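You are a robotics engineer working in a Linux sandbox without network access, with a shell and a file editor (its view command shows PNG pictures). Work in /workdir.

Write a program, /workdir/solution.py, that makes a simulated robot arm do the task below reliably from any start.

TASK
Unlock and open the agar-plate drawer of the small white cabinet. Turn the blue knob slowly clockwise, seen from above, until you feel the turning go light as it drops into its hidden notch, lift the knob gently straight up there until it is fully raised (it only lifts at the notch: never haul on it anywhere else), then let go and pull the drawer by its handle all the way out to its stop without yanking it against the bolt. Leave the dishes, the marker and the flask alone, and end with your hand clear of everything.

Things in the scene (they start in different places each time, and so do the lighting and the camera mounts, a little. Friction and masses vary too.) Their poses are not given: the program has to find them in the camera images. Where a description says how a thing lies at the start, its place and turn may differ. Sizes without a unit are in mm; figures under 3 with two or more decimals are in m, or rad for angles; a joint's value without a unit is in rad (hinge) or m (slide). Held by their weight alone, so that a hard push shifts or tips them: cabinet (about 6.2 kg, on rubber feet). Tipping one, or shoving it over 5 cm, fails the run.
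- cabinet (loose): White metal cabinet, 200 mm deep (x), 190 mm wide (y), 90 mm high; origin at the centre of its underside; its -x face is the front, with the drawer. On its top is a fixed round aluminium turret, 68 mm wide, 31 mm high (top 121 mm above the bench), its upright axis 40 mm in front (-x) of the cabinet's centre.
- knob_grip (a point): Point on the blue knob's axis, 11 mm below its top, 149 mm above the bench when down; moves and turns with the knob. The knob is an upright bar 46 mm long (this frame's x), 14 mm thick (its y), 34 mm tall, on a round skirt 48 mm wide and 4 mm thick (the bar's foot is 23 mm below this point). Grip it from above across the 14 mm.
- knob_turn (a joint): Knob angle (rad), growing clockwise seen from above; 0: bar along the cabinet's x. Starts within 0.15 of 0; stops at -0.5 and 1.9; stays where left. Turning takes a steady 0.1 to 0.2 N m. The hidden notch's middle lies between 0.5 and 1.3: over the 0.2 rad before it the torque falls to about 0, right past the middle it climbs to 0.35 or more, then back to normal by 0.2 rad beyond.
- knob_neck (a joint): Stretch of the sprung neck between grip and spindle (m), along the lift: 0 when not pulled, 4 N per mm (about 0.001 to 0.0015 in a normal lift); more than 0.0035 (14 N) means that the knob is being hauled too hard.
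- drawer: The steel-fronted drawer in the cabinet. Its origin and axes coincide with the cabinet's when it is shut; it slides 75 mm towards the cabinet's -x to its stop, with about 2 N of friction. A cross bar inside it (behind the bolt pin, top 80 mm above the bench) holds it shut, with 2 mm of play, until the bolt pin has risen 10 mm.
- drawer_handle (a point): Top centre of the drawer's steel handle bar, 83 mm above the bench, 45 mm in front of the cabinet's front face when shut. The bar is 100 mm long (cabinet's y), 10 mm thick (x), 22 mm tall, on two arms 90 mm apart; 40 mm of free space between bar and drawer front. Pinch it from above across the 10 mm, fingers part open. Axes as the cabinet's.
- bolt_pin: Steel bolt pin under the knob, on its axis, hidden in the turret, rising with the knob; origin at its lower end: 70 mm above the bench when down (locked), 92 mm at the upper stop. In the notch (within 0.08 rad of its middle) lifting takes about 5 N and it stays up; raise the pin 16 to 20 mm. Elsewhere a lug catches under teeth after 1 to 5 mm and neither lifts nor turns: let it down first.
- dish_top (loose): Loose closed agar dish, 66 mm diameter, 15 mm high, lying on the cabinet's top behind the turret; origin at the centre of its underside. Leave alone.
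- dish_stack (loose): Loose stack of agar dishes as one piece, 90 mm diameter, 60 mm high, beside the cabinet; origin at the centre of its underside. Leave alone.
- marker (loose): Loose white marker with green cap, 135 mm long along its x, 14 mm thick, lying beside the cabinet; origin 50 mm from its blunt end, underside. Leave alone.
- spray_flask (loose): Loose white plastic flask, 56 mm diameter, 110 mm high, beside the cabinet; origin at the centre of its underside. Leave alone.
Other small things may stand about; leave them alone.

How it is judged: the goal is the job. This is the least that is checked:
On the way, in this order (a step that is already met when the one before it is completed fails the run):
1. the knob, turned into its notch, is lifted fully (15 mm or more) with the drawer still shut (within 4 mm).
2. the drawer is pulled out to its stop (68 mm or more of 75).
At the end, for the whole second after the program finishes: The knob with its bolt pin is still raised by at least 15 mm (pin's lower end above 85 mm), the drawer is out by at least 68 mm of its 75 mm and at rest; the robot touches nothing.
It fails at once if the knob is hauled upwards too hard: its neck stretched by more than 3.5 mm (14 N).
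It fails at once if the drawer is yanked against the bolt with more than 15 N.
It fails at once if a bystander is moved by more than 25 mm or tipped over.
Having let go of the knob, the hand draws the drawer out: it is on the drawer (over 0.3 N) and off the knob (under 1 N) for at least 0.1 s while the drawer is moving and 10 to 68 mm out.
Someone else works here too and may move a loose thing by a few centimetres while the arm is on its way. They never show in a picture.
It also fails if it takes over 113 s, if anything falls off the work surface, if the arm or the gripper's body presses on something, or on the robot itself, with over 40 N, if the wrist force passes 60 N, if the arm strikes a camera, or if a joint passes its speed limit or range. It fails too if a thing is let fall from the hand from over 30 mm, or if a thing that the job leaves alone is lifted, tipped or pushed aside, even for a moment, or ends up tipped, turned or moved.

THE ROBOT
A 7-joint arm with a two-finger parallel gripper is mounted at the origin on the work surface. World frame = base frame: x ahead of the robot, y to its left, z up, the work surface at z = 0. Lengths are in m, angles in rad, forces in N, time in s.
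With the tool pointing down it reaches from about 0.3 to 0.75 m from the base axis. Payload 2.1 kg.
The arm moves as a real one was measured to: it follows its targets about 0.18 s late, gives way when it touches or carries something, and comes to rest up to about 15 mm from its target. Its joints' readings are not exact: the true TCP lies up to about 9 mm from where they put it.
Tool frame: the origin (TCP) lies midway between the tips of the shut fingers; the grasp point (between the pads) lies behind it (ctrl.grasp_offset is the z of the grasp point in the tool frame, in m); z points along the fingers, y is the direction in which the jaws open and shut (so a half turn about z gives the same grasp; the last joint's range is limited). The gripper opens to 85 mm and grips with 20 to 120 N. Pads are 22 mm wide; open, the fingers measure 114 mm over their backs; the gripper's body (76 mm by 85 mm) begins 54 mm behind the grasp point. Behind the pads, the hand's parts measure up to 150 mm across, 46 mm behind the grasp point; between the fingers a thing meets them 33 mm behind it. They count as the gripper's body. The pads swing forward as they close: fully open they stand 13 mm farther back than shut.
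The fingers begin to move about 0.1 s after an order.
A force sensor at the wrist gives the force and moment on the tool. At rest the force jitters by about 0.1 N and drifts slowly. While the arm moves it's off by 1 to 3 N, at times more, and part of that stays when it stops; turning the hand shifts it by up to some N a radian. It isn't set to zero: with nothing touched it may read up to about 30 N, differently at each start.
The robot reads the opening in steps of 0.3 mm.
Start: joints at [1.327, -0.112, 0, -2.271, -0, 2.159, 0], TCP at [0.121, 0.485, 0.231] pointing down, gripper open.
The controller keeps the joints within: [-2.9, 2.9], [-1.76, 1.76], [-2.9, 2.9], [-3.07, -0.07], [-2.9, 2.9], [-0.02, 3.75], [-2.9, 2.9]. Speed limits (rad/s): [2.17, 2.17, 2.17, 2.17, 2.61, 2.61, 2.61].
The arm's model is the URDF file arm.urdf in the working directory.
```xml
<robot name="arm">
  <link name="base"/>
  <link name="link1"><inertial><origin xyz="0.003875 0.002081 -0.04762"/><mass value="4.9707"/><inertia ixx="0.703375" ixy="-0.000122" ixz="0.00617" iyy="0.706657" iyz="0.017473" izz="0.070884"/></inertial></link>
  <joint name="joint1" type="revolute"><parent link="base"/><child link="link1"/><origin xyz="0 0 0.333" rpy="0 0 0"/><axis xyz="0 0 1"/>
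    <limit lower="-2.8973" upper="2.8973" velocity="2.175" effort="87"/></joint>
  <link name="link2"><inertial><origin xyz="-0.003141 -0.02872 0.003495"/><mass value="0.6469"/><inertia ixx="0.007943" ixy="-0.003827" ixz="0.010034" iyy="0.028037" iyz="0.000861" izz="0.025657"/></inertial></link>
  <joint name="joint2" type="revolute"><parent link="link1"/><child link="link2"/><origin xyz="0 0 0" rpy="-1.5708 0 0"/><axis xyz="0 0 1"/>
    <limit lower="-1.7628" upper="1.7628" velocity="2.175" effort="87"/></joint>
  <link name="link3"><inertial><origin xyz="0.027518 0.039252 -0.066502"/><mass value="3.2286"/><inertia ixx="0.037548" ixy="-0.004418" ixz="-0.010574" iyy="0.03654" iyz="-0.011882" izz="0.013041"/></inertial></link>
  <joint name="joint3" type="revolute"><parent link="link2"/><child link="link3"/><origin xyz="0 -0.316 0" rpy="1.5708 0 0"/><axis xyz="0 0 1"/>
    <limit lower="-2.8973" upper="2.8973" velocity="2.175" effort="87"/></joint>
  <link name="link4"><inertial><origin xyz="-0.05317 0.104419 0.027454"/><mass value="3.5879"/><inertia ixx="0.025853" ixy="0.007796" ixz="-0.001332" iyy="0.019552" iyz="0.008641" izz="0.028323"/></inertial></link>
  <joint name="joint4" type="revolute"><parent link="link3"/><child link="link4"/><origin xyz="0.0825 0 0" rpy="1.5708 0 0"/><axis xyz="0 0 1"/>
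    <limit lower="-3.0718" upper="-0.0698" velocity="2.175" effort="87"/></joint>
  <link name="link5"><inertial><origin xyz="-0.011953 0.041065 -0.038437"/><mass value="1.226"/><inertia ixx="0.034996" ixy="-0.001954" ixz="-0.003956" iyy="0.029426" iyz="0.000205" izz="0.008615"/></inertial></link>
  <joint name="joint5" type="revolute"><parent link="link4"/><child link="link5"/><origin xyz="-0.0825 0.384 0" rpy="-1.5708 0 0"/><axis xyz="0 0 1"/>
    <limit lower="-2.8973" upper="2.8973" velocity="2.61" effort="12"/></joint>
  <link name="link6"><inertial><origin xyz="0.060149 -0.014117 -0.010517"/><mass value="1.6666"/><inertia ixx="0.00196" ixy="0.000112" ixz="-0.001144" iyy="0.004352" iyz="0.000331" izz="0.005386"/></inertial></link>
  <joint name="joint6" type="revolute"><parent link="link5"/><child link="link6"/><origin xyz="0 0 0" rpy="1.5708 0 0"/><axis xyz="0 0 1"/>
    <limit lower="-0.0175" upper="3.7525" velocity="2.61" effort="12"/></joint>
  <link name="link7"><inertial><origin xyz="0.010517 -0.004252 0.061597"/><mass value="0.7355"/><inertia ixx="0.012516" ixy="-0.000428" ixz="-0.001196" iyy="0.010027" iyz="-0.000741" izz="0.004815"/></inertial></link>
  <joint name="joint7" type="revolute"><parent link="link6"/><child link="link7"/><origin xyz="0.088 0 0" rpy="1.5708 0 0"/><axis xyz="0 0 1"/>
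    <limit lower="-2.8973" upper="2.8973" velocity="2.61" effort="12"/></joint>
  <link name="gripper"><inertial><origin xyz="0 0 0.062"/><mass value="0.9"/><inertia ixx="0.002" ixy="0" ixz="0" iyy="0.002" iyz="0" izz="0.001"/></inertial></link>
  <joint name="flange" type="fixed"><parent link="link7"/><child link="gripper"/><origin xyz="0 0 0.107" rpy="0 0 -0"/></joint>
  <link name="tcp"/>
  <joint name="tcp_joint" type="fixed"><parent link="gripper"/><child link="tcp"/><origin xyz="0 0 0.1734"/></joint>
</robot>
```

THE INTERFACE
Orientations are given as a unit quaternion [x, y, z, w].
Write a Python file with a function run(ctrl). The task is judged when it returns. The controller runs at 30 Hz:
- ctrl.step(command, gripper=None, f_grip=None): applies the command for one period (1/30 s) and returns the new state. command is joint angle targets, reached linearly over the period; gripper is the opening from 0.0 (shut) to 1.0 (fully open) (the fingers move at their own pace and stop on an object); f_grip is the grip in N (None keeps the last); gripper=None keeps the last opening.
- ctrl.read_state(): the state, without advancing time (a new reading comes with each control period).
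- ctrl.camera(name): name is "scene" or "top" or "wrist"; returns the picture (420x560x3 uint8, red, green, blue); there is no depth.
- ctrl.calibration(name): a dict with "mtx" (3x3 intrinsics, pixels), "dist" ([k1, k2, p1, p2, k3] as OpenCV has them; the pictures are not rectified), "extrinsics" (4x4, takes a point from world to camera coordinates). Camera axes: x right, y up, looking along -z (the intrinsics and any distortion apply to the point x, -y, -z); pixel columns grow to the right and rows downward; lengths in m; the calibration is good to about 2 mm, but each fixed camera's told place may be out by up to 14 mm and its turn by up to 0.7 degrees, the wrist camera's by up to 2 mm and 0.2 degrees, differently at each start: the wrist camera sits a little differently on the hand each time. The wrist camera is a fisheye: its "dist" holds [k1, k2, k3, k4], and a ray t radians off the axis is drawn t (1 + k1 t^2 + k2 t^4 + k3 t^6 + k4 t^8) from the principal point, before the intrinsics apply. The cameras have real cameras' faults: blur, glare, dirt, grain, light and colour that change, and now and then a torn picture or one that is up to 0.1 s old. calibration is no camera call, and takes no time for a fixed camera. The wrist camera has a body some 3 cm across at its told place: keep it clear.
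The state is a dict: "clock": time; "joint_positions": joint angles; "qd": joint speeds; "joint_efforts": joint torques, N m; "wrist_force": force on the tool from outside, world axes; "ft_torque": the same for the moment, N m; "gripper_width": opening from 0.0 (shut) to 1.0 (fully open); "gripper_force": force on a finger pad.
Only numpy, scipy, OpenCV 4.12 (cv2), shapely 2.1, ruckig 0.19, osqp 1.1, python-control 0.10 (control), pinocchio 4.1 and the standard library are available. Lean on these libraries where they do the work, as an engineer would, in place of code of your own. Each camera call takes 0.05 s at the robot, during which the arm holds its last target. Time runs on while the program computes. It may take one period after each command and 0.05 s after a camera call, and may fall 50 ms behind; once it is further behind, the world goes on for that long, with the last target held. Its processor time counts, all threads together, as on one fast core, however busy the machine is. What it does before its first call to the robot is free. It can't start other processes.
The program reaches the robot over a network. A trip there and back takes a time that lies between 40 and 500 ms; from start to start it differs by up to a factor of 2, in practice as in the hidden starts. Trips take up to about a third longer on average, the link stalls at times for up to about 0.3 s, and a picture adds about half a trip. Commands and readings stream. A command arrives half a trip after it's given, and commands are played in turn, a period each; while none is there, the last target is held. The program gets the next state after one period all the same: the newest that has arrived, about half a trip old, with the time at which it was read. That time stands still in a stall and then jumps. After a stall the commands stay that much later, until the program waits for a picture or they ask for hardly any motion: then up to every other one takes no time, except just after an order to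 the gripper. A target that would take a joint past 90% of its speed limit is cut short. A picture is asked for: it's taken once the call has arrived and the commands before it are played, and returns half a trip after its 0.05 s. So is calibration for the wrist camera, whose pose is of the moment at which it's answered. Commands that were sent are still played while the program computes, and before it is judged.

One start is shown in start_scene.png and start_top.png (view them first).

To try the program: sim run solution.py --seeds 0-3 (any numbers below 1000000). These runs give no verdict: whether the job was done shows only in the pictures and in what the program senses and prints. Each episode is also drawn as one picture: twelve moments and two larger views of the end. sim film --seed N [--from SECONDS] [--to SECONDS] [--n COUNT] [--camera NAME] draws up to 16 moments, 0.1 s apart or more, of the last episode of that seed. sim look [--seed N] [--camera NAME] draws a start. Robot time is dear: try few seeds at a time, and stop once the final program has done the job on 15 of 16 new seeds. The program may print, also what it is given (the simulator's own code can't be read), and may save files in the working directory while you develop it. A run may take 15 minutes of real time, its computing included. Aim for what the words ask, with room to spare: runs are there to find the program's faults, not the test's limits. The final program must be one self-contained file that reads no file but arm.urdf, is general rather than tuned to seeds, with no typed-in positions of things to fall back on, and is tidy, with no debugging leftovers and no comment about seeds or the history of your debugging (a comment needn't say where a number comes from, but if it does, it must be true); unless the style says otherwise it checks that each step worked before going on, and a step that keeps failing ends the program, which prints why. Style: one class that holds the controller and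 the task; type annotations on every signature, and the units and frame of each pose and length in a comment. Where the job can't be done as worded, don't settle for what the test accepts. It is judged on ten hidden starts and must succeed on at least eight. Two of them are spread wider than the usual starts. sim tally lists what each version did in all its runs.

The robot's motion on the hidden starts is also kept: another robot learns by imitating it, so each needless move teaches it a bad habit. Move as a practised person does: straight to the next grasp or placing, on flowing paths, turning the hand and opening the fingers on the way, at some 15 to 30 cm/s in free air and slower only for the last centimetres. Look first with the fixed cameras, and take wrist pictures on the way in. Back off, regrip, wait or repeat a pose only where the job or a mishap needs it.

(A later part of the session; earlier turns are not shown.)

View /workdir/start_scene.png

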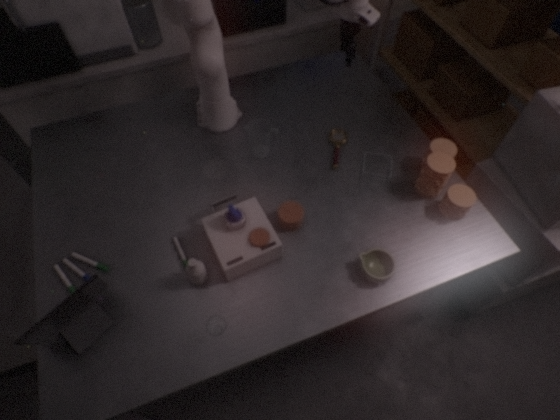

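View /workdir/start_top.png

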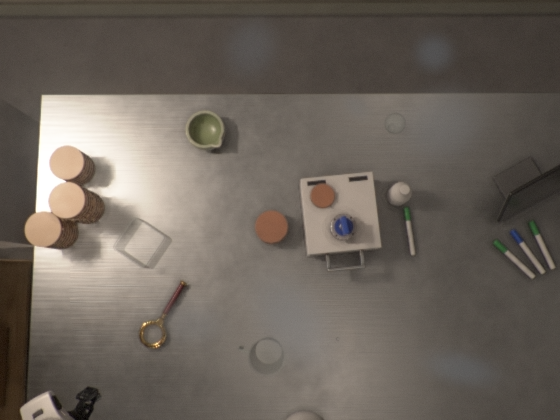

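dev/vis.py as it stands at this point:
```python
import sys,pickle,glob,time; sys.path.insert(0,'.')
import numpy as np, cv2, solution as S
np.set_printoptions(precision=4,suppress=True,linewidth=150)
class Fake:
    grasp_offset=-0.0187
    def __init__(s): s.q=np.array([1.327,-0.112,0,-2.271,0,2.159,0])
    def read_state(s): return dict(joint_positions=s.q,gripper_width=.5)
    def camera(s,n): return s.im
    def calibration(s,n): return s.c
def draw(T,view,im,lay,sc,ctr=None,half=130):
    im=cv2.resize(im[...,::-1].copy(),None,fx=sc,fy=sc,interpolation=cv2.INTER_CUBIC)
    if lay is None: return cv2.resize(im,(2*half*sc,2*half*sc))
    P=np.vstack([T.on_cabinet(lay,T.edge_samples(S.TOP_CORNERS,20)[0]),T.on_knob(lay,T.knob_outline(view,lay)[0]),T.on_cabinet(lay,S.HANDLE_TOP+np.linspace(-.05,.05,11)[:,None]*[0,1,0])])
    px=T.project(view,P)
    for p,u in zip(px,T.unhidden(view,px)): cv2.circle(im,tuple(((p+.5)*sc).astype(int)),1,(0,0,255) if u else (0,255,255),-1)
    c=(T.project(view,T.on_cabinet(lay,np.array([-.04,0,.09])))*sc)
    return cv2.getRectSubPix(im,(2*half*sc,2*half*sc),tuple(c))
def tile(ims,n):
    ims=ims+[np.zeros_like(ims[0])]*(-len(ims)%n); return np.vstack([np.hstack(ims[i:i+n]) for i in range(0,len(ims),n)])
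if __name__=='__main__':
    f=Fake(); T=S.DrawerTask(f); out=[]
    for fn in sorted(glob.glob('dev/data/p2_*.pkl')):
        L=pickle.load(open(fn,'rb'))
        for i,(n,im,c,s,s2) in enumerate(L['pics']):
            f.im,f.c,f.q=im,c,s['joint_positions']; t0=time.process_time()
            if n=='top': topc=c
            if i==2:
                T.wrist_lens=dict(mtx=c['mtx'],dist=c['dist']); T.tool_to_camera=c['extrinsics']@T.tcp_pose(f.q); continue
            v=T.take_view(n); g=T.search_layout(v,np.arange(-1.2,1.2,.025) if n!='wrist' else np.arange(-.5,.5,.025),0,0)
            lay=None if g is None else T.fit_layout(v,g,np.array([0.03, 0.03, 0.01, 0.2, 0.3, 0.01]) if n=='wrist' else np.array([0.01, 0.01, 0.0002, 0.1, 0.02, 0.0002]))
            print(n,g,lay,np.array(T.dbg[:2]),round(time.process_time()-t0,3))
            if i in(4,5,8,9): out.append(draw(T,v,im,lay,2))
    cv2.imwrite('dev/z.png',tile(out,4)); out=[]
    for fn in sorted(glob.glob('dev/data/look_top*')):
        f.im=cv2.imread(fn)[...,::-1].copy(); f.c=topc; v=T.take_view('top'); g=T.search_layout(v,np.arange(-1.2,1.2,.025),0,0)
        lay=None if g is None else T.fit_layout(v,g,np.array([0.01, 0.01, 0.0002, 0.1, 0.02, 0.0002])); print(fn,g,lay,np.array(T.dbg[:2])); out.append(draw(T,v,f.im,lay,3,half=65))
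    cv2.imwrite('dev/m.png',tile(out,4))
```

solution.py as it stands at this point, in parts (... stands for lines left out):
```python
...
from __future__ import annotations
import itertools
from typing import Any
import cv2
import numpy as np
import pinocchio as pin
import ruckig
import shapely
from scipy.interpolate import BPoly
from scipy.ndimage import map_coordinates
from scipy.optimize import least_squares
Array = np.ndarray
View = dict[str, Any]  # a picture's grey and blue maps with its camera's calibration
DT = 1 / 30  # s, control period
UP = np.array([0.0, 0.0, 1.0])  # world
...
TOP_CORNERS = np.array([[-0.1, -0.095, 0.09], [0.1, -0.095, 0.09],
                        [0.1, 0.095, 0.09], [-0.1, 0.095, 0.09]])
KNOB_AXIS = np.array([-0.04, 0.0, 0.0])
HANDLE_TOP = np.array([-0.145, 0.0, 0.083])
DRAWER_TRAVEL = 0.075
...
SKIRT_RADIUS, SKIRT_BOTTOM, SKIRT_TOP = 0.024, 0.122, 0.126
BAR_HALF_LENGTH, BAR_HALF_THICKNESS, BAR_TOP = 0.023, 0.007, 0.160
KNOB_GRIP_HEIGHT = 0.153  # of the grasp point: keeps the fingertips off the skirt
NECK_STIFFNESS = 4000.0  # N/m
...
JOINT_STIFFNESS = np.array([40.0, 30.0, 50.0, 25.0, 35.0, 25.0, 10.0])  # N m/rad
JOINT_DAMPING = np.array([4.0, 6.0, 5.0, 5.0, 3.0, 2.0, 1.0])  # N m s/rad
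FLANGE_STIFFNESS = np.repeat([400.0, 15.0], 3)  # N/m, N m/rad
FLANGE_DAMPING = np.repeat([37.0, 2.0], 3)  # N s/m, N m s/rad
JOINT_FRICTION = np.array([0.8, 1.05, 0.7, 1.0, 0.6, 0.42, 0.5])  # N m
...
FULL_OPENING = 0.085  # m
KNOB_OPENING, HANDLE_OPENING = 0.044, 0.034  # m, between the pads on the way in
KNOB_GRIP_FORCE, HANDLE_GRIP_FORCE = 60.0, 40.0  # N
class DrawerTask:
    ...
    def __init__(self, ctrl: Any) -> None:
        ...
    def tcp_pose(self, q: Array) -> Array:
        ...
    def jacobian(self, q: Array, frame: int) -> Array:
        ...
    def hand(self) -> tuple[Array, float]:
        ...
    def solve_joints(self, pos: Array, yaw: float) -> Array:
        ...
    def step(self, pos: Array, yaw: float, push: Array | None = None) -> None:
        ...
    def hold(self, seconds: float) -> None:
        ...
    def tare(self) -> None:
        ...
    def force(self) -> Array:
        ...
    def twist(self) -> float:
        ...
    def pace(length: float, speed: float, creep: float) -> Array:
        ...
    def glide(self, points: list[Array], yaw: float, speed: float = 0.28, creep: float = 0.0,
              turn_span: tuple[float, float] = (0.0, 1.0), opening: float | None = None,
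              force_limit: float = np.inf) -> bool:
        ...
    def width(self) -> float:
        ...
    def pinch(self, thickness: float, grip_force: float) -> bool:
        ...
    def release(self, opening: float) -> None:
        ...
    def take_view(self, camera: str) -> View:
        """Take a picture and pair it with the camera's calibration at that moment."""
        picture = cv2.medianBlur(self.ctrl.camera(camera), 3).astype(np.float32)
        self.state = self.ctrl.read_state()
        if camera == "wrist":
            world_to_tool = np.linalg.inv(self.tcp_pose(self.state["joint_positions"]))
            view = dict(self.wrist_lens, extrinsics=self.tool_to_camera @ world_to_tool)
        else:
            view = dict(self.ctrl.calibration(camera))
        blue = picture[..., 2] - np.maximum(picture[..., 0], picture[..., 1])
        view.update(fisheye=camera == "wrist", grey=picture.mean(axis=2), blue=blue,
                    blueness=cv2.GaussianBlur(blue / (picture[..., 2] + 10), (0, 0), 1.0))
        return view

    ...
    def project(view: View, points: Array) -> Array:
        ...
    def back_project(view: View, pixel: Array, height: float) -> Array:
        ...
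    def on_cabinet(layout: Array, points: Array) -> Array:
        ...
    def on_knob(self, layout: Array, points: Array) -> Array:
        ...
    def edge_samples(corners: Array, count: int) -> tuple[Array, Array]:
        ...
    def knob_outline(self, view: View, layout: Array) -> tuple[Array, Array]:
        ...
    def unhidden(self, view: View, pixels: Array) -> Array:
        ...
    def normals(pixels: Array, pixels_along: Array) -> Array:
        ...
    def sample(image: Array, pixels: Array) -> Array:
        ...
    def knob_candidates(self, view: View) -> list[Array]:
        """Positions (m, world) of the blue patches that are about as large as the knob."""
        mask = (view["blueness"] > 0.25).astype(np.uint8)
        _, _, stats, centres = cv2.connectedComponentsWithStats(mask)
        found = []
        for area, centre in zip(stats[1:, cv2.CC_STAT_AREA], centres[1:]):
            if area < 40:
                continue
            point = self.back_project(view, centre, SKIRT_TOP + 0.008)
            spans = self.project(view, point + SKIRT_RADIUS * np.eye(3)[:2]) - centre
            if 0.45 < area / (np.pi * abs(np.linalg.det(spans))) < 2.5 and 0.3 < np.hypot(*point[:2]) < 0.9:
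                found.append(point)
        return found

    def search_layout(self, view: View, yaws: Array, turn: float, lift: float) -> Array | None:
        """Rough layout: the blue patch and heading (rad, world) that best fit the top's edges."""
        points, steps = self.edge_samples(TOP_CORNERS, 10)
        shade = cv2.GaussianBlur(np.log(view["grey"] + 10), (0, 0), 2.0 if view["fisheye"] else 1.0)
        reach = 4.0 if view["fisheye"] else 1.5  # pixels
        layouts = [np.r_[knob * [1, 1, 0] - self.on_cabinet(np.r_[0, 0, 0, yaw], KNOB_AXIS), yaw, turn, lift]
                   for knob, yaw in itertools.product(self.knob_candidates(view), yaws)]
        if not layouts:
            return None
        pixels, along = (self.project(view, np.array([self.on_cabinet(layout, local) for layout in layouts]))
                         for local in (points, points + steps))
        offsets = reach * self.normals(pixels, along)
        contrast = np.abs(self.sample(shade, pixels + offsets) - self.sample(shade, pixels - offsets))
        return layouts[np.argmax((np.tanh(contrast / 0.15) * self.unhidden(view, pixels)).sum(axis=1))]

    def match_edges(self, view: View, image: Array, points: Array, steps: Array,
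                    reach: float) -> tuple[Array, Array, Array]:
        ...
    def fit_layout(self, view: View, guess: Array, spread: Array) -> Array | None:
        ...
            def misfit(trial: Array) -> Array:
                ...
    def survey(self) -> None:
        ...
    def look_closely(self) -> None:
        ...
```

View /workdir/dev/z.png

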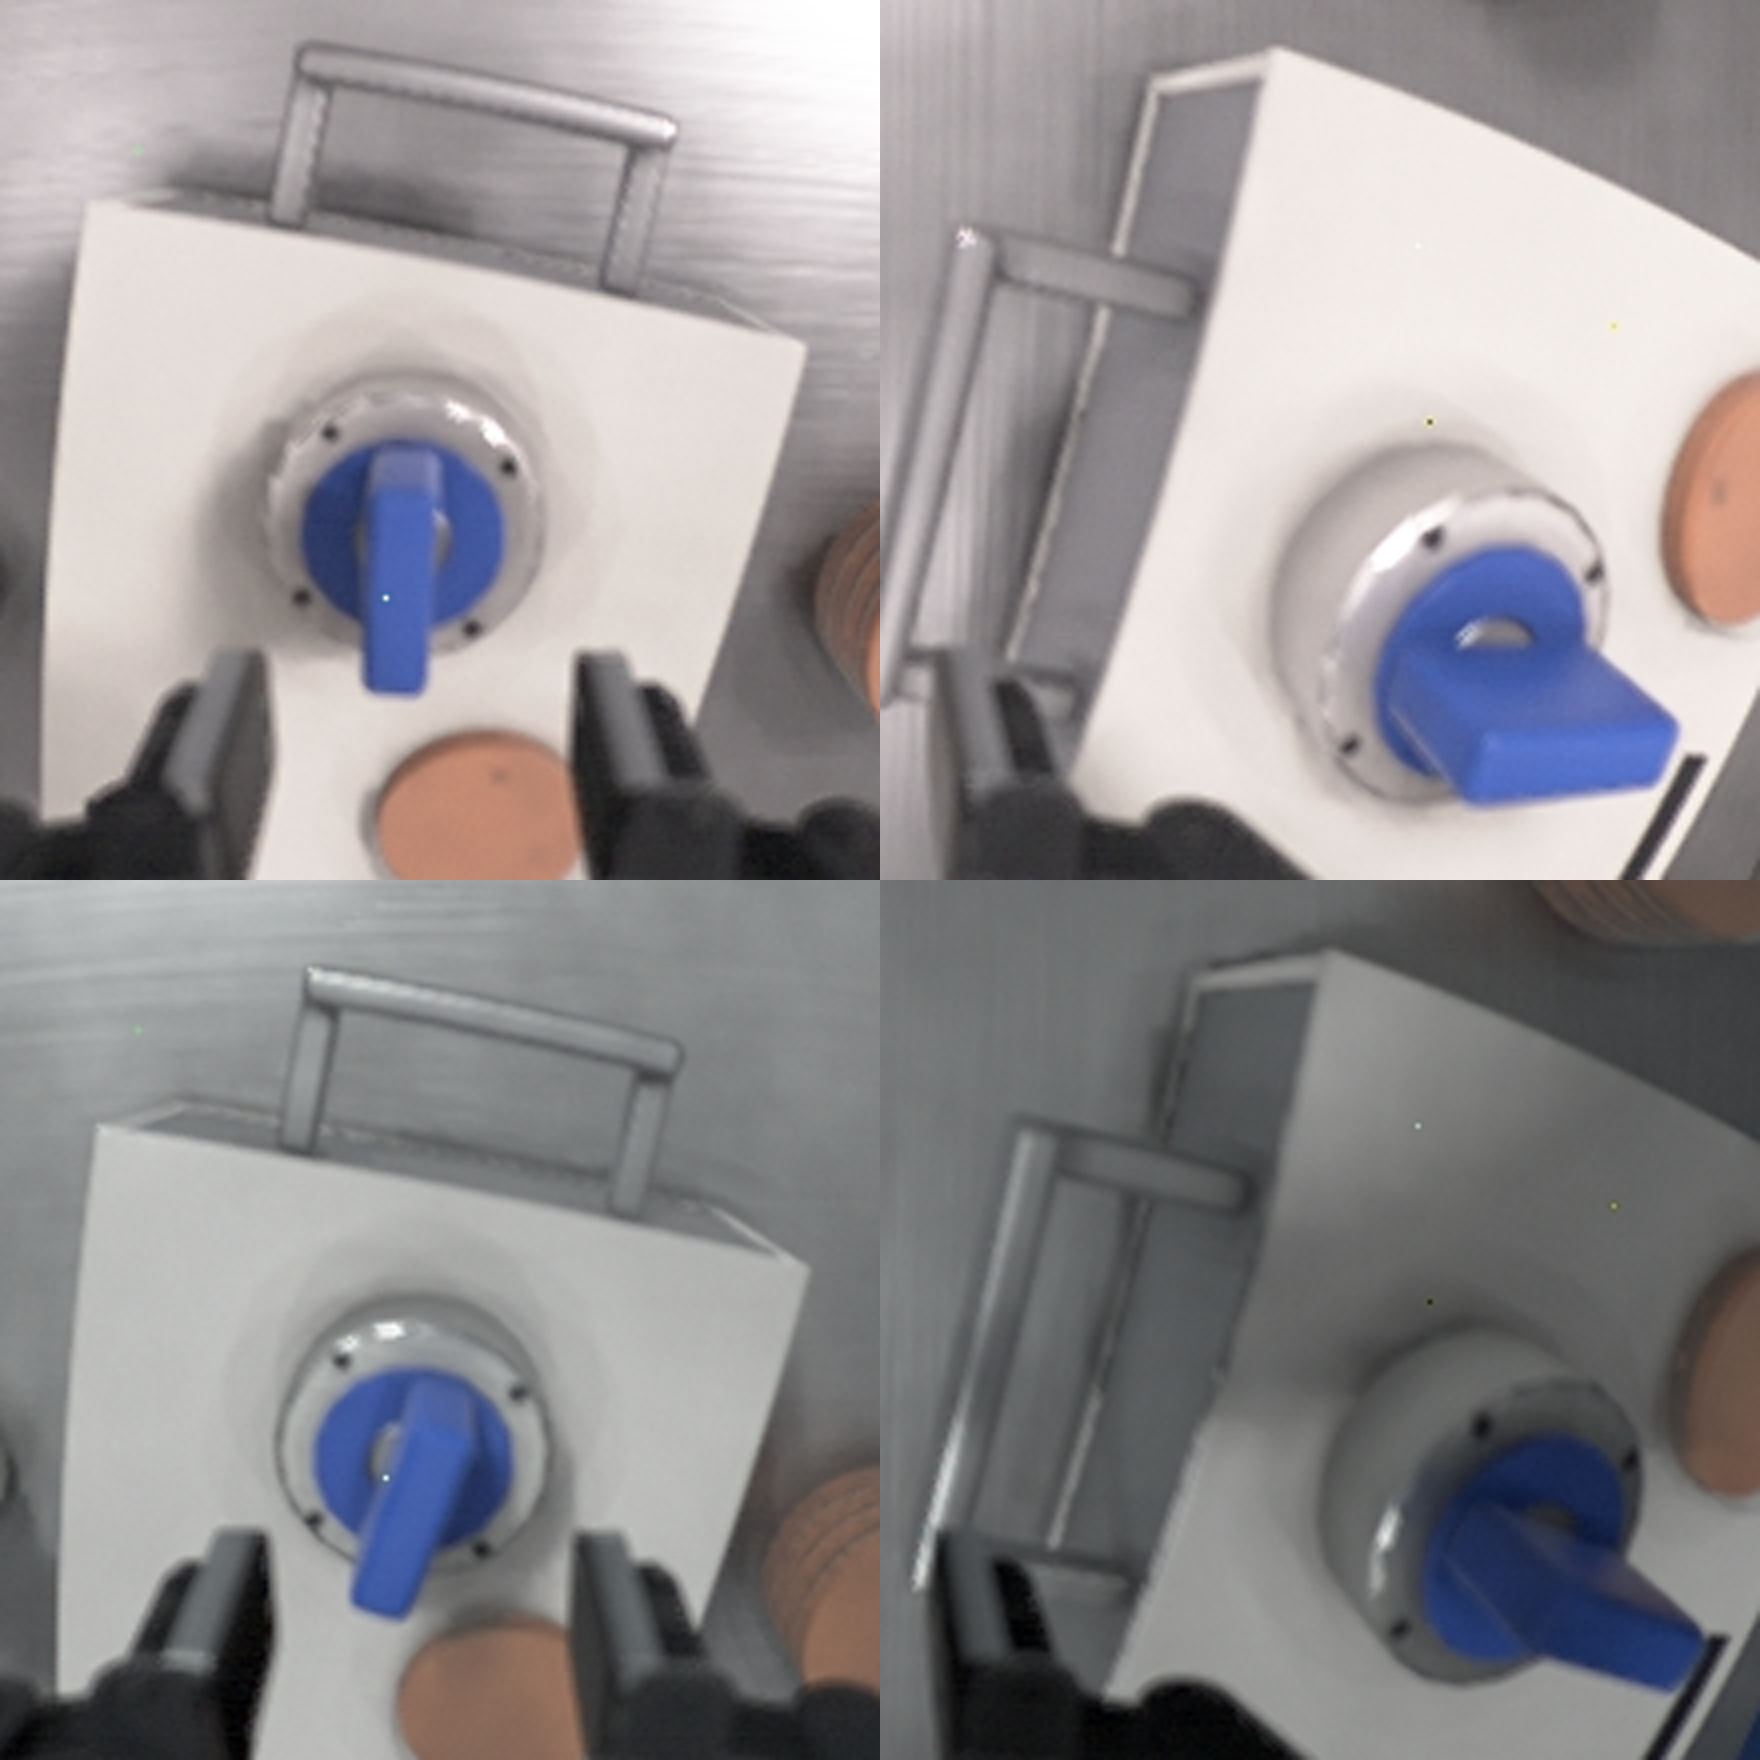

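```bash
cd /workdir; python - <<'E'
import sys; sys.path.insert(0,'dev')
from vis import *
f=Fake(); T=S.DrawerTask(f)
L=pickle.load(open('dev/data/p2_623_68.pkl','rb')); n,f.im,f.c,s,_=L['pics'][0]
v=T.take_view('top'); print(v['blueness'].max(), T.knob_candidates(v))
print(cv2.connectedComponentsWithStats((v['blueness']>.25).astype(np.uint8))[2:])
g=T.search_layout(v,np.arange(-1.2,1.2,.025),0,0); print(g)
k,ks=T.knob_outline(v,g); print(len(k))
print(T.project(v,T.on_knob(g,k))[:5])
E
```

```text
0.34287727 []
(array([[     0,      0,    560,    420, 235147],
       [   504,    236,      9,     11,     53]], dtype=int32), array([[279.4485, 209.4929],
       [508.0943, 241.1887]]))
None
Traceback (most recent call last):
  File "<stdin>", line 8, in <module>
  File "/workdir/solution.py", line 283, in knob_outline
    parts = [shapely.MultiPoint(self.project(view, self.on_knob(layout, np.vstack(part)))).convex_hull
                                                   ~~~~~~~~~~~~^^^^^^^^^^^^^^^^^^^^^^^^^
  File "/workdir/solution.py", line 264, in on_knob
    turned = points @ pin.rpy.rpyToMatrix(0.0, 0.0, -layout[4]).T
                                                     ~~~~~~^^^
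TypeError: 'NoneType' object is not subscriptable
```

```bash
cd /workdir; python - <<'E'
import sys; sys.path.insert(0,'dev')
from vis import *
ims=[]
for fn in sorted(glob.glob('dev/data/p2_*.pkl')):
    L=pickle.load(open(fn,'rb')); ims+=[L['pics'][0][1][...,::-1],L['pics'][1][1][...,::-1]]
cv2.imwrite('dev/z.png',tile(ims,2))
im=ims[0]; b=cv2.GaussianBlur(im.astype(np.float32),(0,0),2); d=b[...,0]-b[...,2]; d[:,450:]=0; v,u=np.unravel_index(d.argmax(),d.shape); print(u,v,im[v-3:v+4,u])
E
```

View /workdir/dev/z.png

```text
264 206 [[124 105  99]
 [125 105  98]
 [124 102  96]
 [123 101  95]
 [122  99  93]
 [121 100  94]
 [120 103  98]]
```

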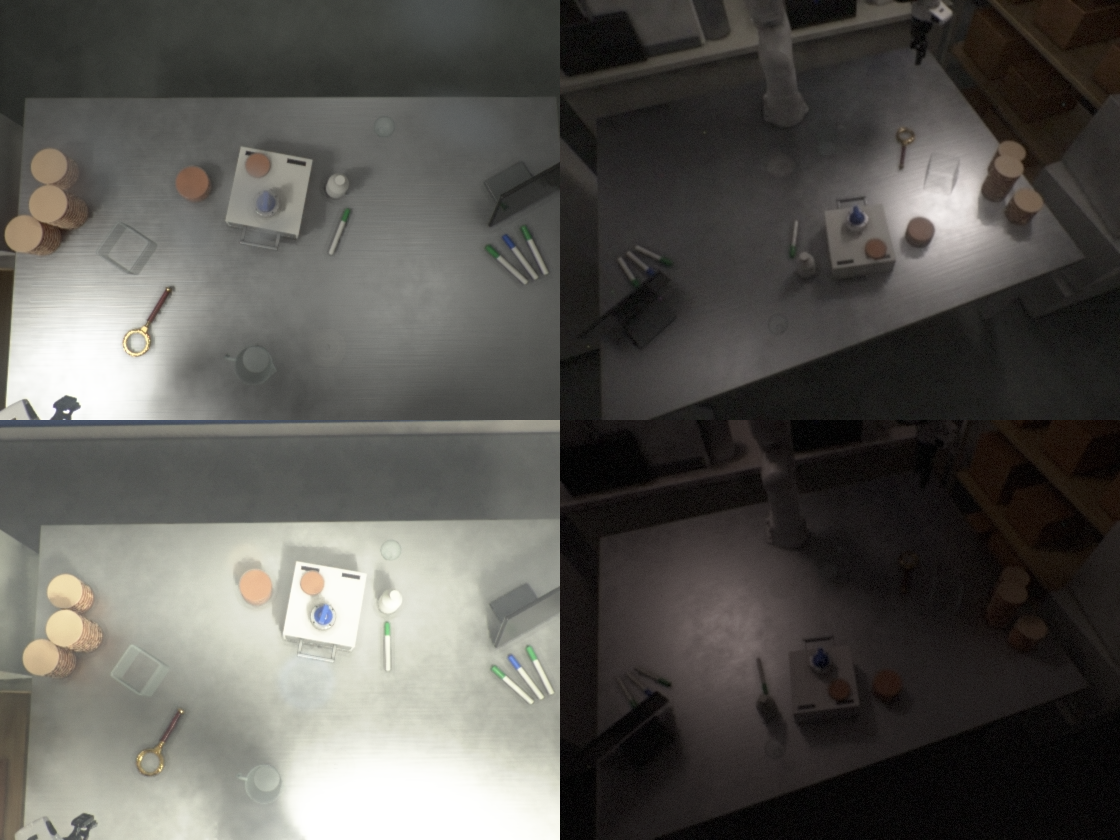

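```bash
cd /workdir; python - <<'E'
s=open('solution.py').read()
a=s.index('        mask = (view["blueness"] > 0.25)'); b=s.index('    def search_layout')
s=s[:a]+'''        blueness = view["blueness"] - np.median(view["blueness"][::4, ::4])
        found: list[Array] = []
        for level in (0.3, 0.2, 0.12, 0.06):  # glare or dirt on the lens can pale the knob
            _, _, stats, centres = cv2.connectedComponentsWithStats((blueness > level).astype(np.uint8))
            large = np.flatnonzero(stats[1:, cv2.CC_STAT_AREA] > 60) + 1
            for area, centre in zip(stats[large, cv2.CC_STAT_AREA], centres[large]):
                point = self.back_project(view, centre, SKIRT_TOP + 0.008)
                spans = self.project(view, point + SKIRT_RADIUS * np.eye(3)[:2]) - centre
                if 0.5 < area / (np.pi * abs(np.linalg.det(spans))) < 2.5 and 0.3 < np.hypot(*point[:2]) < 0.9 \\
                        and all(np.linalg.norm(point - other) > 0.004 for other in found):
                    found.append(point)
        return found[:6]

'''+s[b:]
s=s.replace("blue = picture[..., 2] - np.maximum(picture[..., 0], picture[..., 1])","blue = picture[..., 2] - (picture[..., 0] + picture[..., 1]) / 2")
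open('solution.py','w').write(s)
E
sed -i 's/f=Fake(); T=S.DrawerTask(f); out=\[\]/f=Fake(); T=S.DrawerTask(f); out=[]; T.dbg=(0,0)/' dev/vis.py
OMP_NUM_THREADS=1 python dev/vis.py
```

```text
top [ 0.6701  0.0603  0.     -0.2     0.      0.    ] [ 0.6727  0.0603  0.     -0.2008 -0.2028  0.    ] [1. 1.] 0.052
scene [ 0.6497  0.0636  0.     -0.2     0.      0.    ] [ 0.6505  0.0641  0.     -0.2052 -0.004   0.    ] [0.9125 1.    ] 0.045
wrist [ 0.6739  0.0523  0.     -0.2     0.      0.    ] [ 0.67    0.0519  0.0108 -0.1903 -0.1979 -0.0049] [1.   0.85] 0.042
wrist [ 0.6736  0.0542  0.     -0.175   0.      0.    ] [ 0.67    0.0529  0.01   -0.187  -0.1901 -0.0043] [1.     0.6727] 0.04
wrist [ 0.6727  0.0541  0.     -0.2     0.      0.    ] [ 0.6698  0.0538  0.0098 -0.1853 -0.1696 -0.0043] [1.     0.6786] 0.04
wrist [ 0.6709  0.0502  0.     -0.2     0.      0.    ] [ 0.6695  0.0524  0.0103 -0.185   0.147  -0.0004] [1.     0.7949] 0.041
wrist [ 0.6709  0.0504  0.     -0.2     0.      0.    ] [ 0.6694  0.0521  0.0106 -0.1851  0.1195 -0.0009] [1.  0.8] 0.043
wrist [ 0.6734  0.0529  0.     -0.175   0.      0.    ] [ 0.6676  0.0544  0.0118 -0.184  -0.0827 -0.005 ] [0.9677 0.5962] 0.042
wrist [ 0.676   0.0535  0.     -0.15    0.      0.    ] [ 0.6685  0.0571  0.0055 -0.1803 -0.0455  0.0007] [0.7241 0.7059] 0.042
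wrist [ 0.6754  0.0536  0.     -0.175   0.      0.    ] None [0.8608 0.5185] 0.042
top [ 0.6724 -0.064   0.     -0.175   0.      0.    ] [ 0.6722 -0.0634  0.     -0.1859  0.1458  0.    ] [1. 1.] 0.04
scene [ 0.6827 -0.075   0.     -0.2     0.      0.    ] [ 0.6805 -0.0738 -0.     -0.188   0.0869 -0.    ] [0.9125 0.9296] 0.049
wrist [ 0.62   -0.5204  0.     -0.35    0.      0.    ] None [0.9125 0.9296] 0.041
wrist [ 0.6966 -0.0701  0.     -0.175   0.      0.    ] [ 0.6934 -0.0706  0.0084 -0.1835  0.0382 -0.0033] [1.   0.75] 0.049
wrist [ 0.6964 -0.0704  0.     -0.2     0.      0.    ] [ 0.6933 -0.0699  0.0082 -0.1817  0.0289 -0.0029] [1.     0.7091] 0.049
wrist [ 0.694  -0.0711  0.     -0.15    0.      0.    ] [ 0.6929 -0.0724  0.0097 -0.1832  0.4143 -0.0031] [1.     0.8919] 0.047
wrist [ 0.6948 -0.072   0.     -0.15    0.      0.    ] [ 0.693  -0.0727  0.0098 -0.1829  0.2668 -0.0041] [1.     0.9535] 0.049
wrist [ 0.6952 -0.0715  0.     -0.15    0.      0.    ] None [1.     0.4444] 0.046
wrist [ 0.6964 -0.0713  0.     -0.175   0.      0.    ] [ 0.6937 -0.0694  0.0095 -0.1772  0.3282 -0.0039] [0.7705 0.7857] 0.042
wrist [ 0.6962 -0.0733  0.     -0.225   0.      0.    ] [ 0.688  -0.0688  0.0107 -0.1953  0.1869  0.0012] [0.8375 0.6406] 0.042
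dev/data/look_top_10.png [ 0.6681 -0.1067  0.     -0.175   0.      0.    ] [ 0.6687 -0.1068  0.     -0.1702  0.0945 -0.    ] [1. 1.]
dev/data/look_top_11.png [ 0.6723 -0.0642  0.     -0.175   0.      0.    ] [ 0.6723 -0.0635  0.     -0.1848  0.1505  0.    ] [1. 1.]
dev/data/look_top_12.png [ 0.6389  0.0696  0.     -0.1     0.      0.    ] [ 0.6392  0.0692  0.     -0.1335 -0.0018 -0.    ] [0.8625 1.    ]
dev/data/look_top_13.png [ 0.7092 -0.0021  0.     -0.075   0.      0.    ] [ 0.71   -0.0031  0.     -0.088  -0.0081  0.    ] [0.85 1.  ]
dev/data/look_top_14.png [ 0.5904 -0.1002  0.      0.125   0.      0.    ] [ 0.5903 -0.0993  0.      0.1262  0.0076  0.    ] [0.7625 1.    ]
dev/data/look_top_15.png [ 0.636   0.1506  0.     -0.2     0.      0.    ] [ 0.6362  0.1521  0.     -0.2021  0.0011 -0.    ] [0.8375 0.975 ]
dev/data/look_top_16.png [ 0.6363  0.0467  0.     -0.05    0.      0.    ] [ 0.636   0.0474  0.     -0.0493  0.0491  0.    ] [0.85 1.  ]
dev/data/look_top_17.png [ 0.6626 -0.0056  0.     -0.05    0.      0.    ] [ 0.6626 -0.0064  0.     -0.0584 -0.0042  0.    ] [0.775  0.9545]
dev/data/look_top_18.png [ 0.5992  0.0267  0.     -0.2     0.      0.    ] [ 0.5999  0.0269  0.     -0.1972 -0.0954 -0.    ] [0.9875 1.    ]
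dev/data/look_top_19.png [ 0.6724  0.1273  0.     -0.15    0.      0.    ] [ 0.6718  0.1272  0.     -0.1794 -0.0065 -0.    ] [0.8625 1.    ]
dev/data/look_top_20.png [0.6999 0.0083 0.     0.025  0.     0.    ] [0.7009 0.0087 0.     0.0154 0.1388 0.    ] [0.9 1. ]
dev/data/look_top_21.png [ 0.5576  0.119   0.     -0.05    0.      0.    ] [ 0.5576  0.1212  0.     -0.0177  0.0046  0.    ] [0.6625 0.9765]
dev/data/look_top_22.png [0.6493 0.0051 0.     0.05   0.     0.    ] [ 0.6484  0.0044  0.      0.0535 -0.0003  0.    ] [0.7375 1.    ]
dev/data/look_top_23.png [ 0.5848  0.1266  0.     -0.15    0.      0.    ] [ 0.5845  0.1277 -0.     -0.1752 -0.0013 -0.    ] [0.75   0.9294]
dev/data/look_top_24.png [ 0.5822 -0.042   0.     -0.025   0.      0.    ] [ 0.5825 -0.0428  0.     -0.0367 -0.0013  0.    ] [0.8875 1.    ]
dev/data/look_top_25.png [ 0.7073 -0.0865  0.     -0.      0.      0.    ] [ 0.7078 -0.0857 -0.     -0.0337  0.1394 -0.    ] [0.8625 0.9595]
```

View /workdir/dev/z.png

View /workdir/dev/m.png

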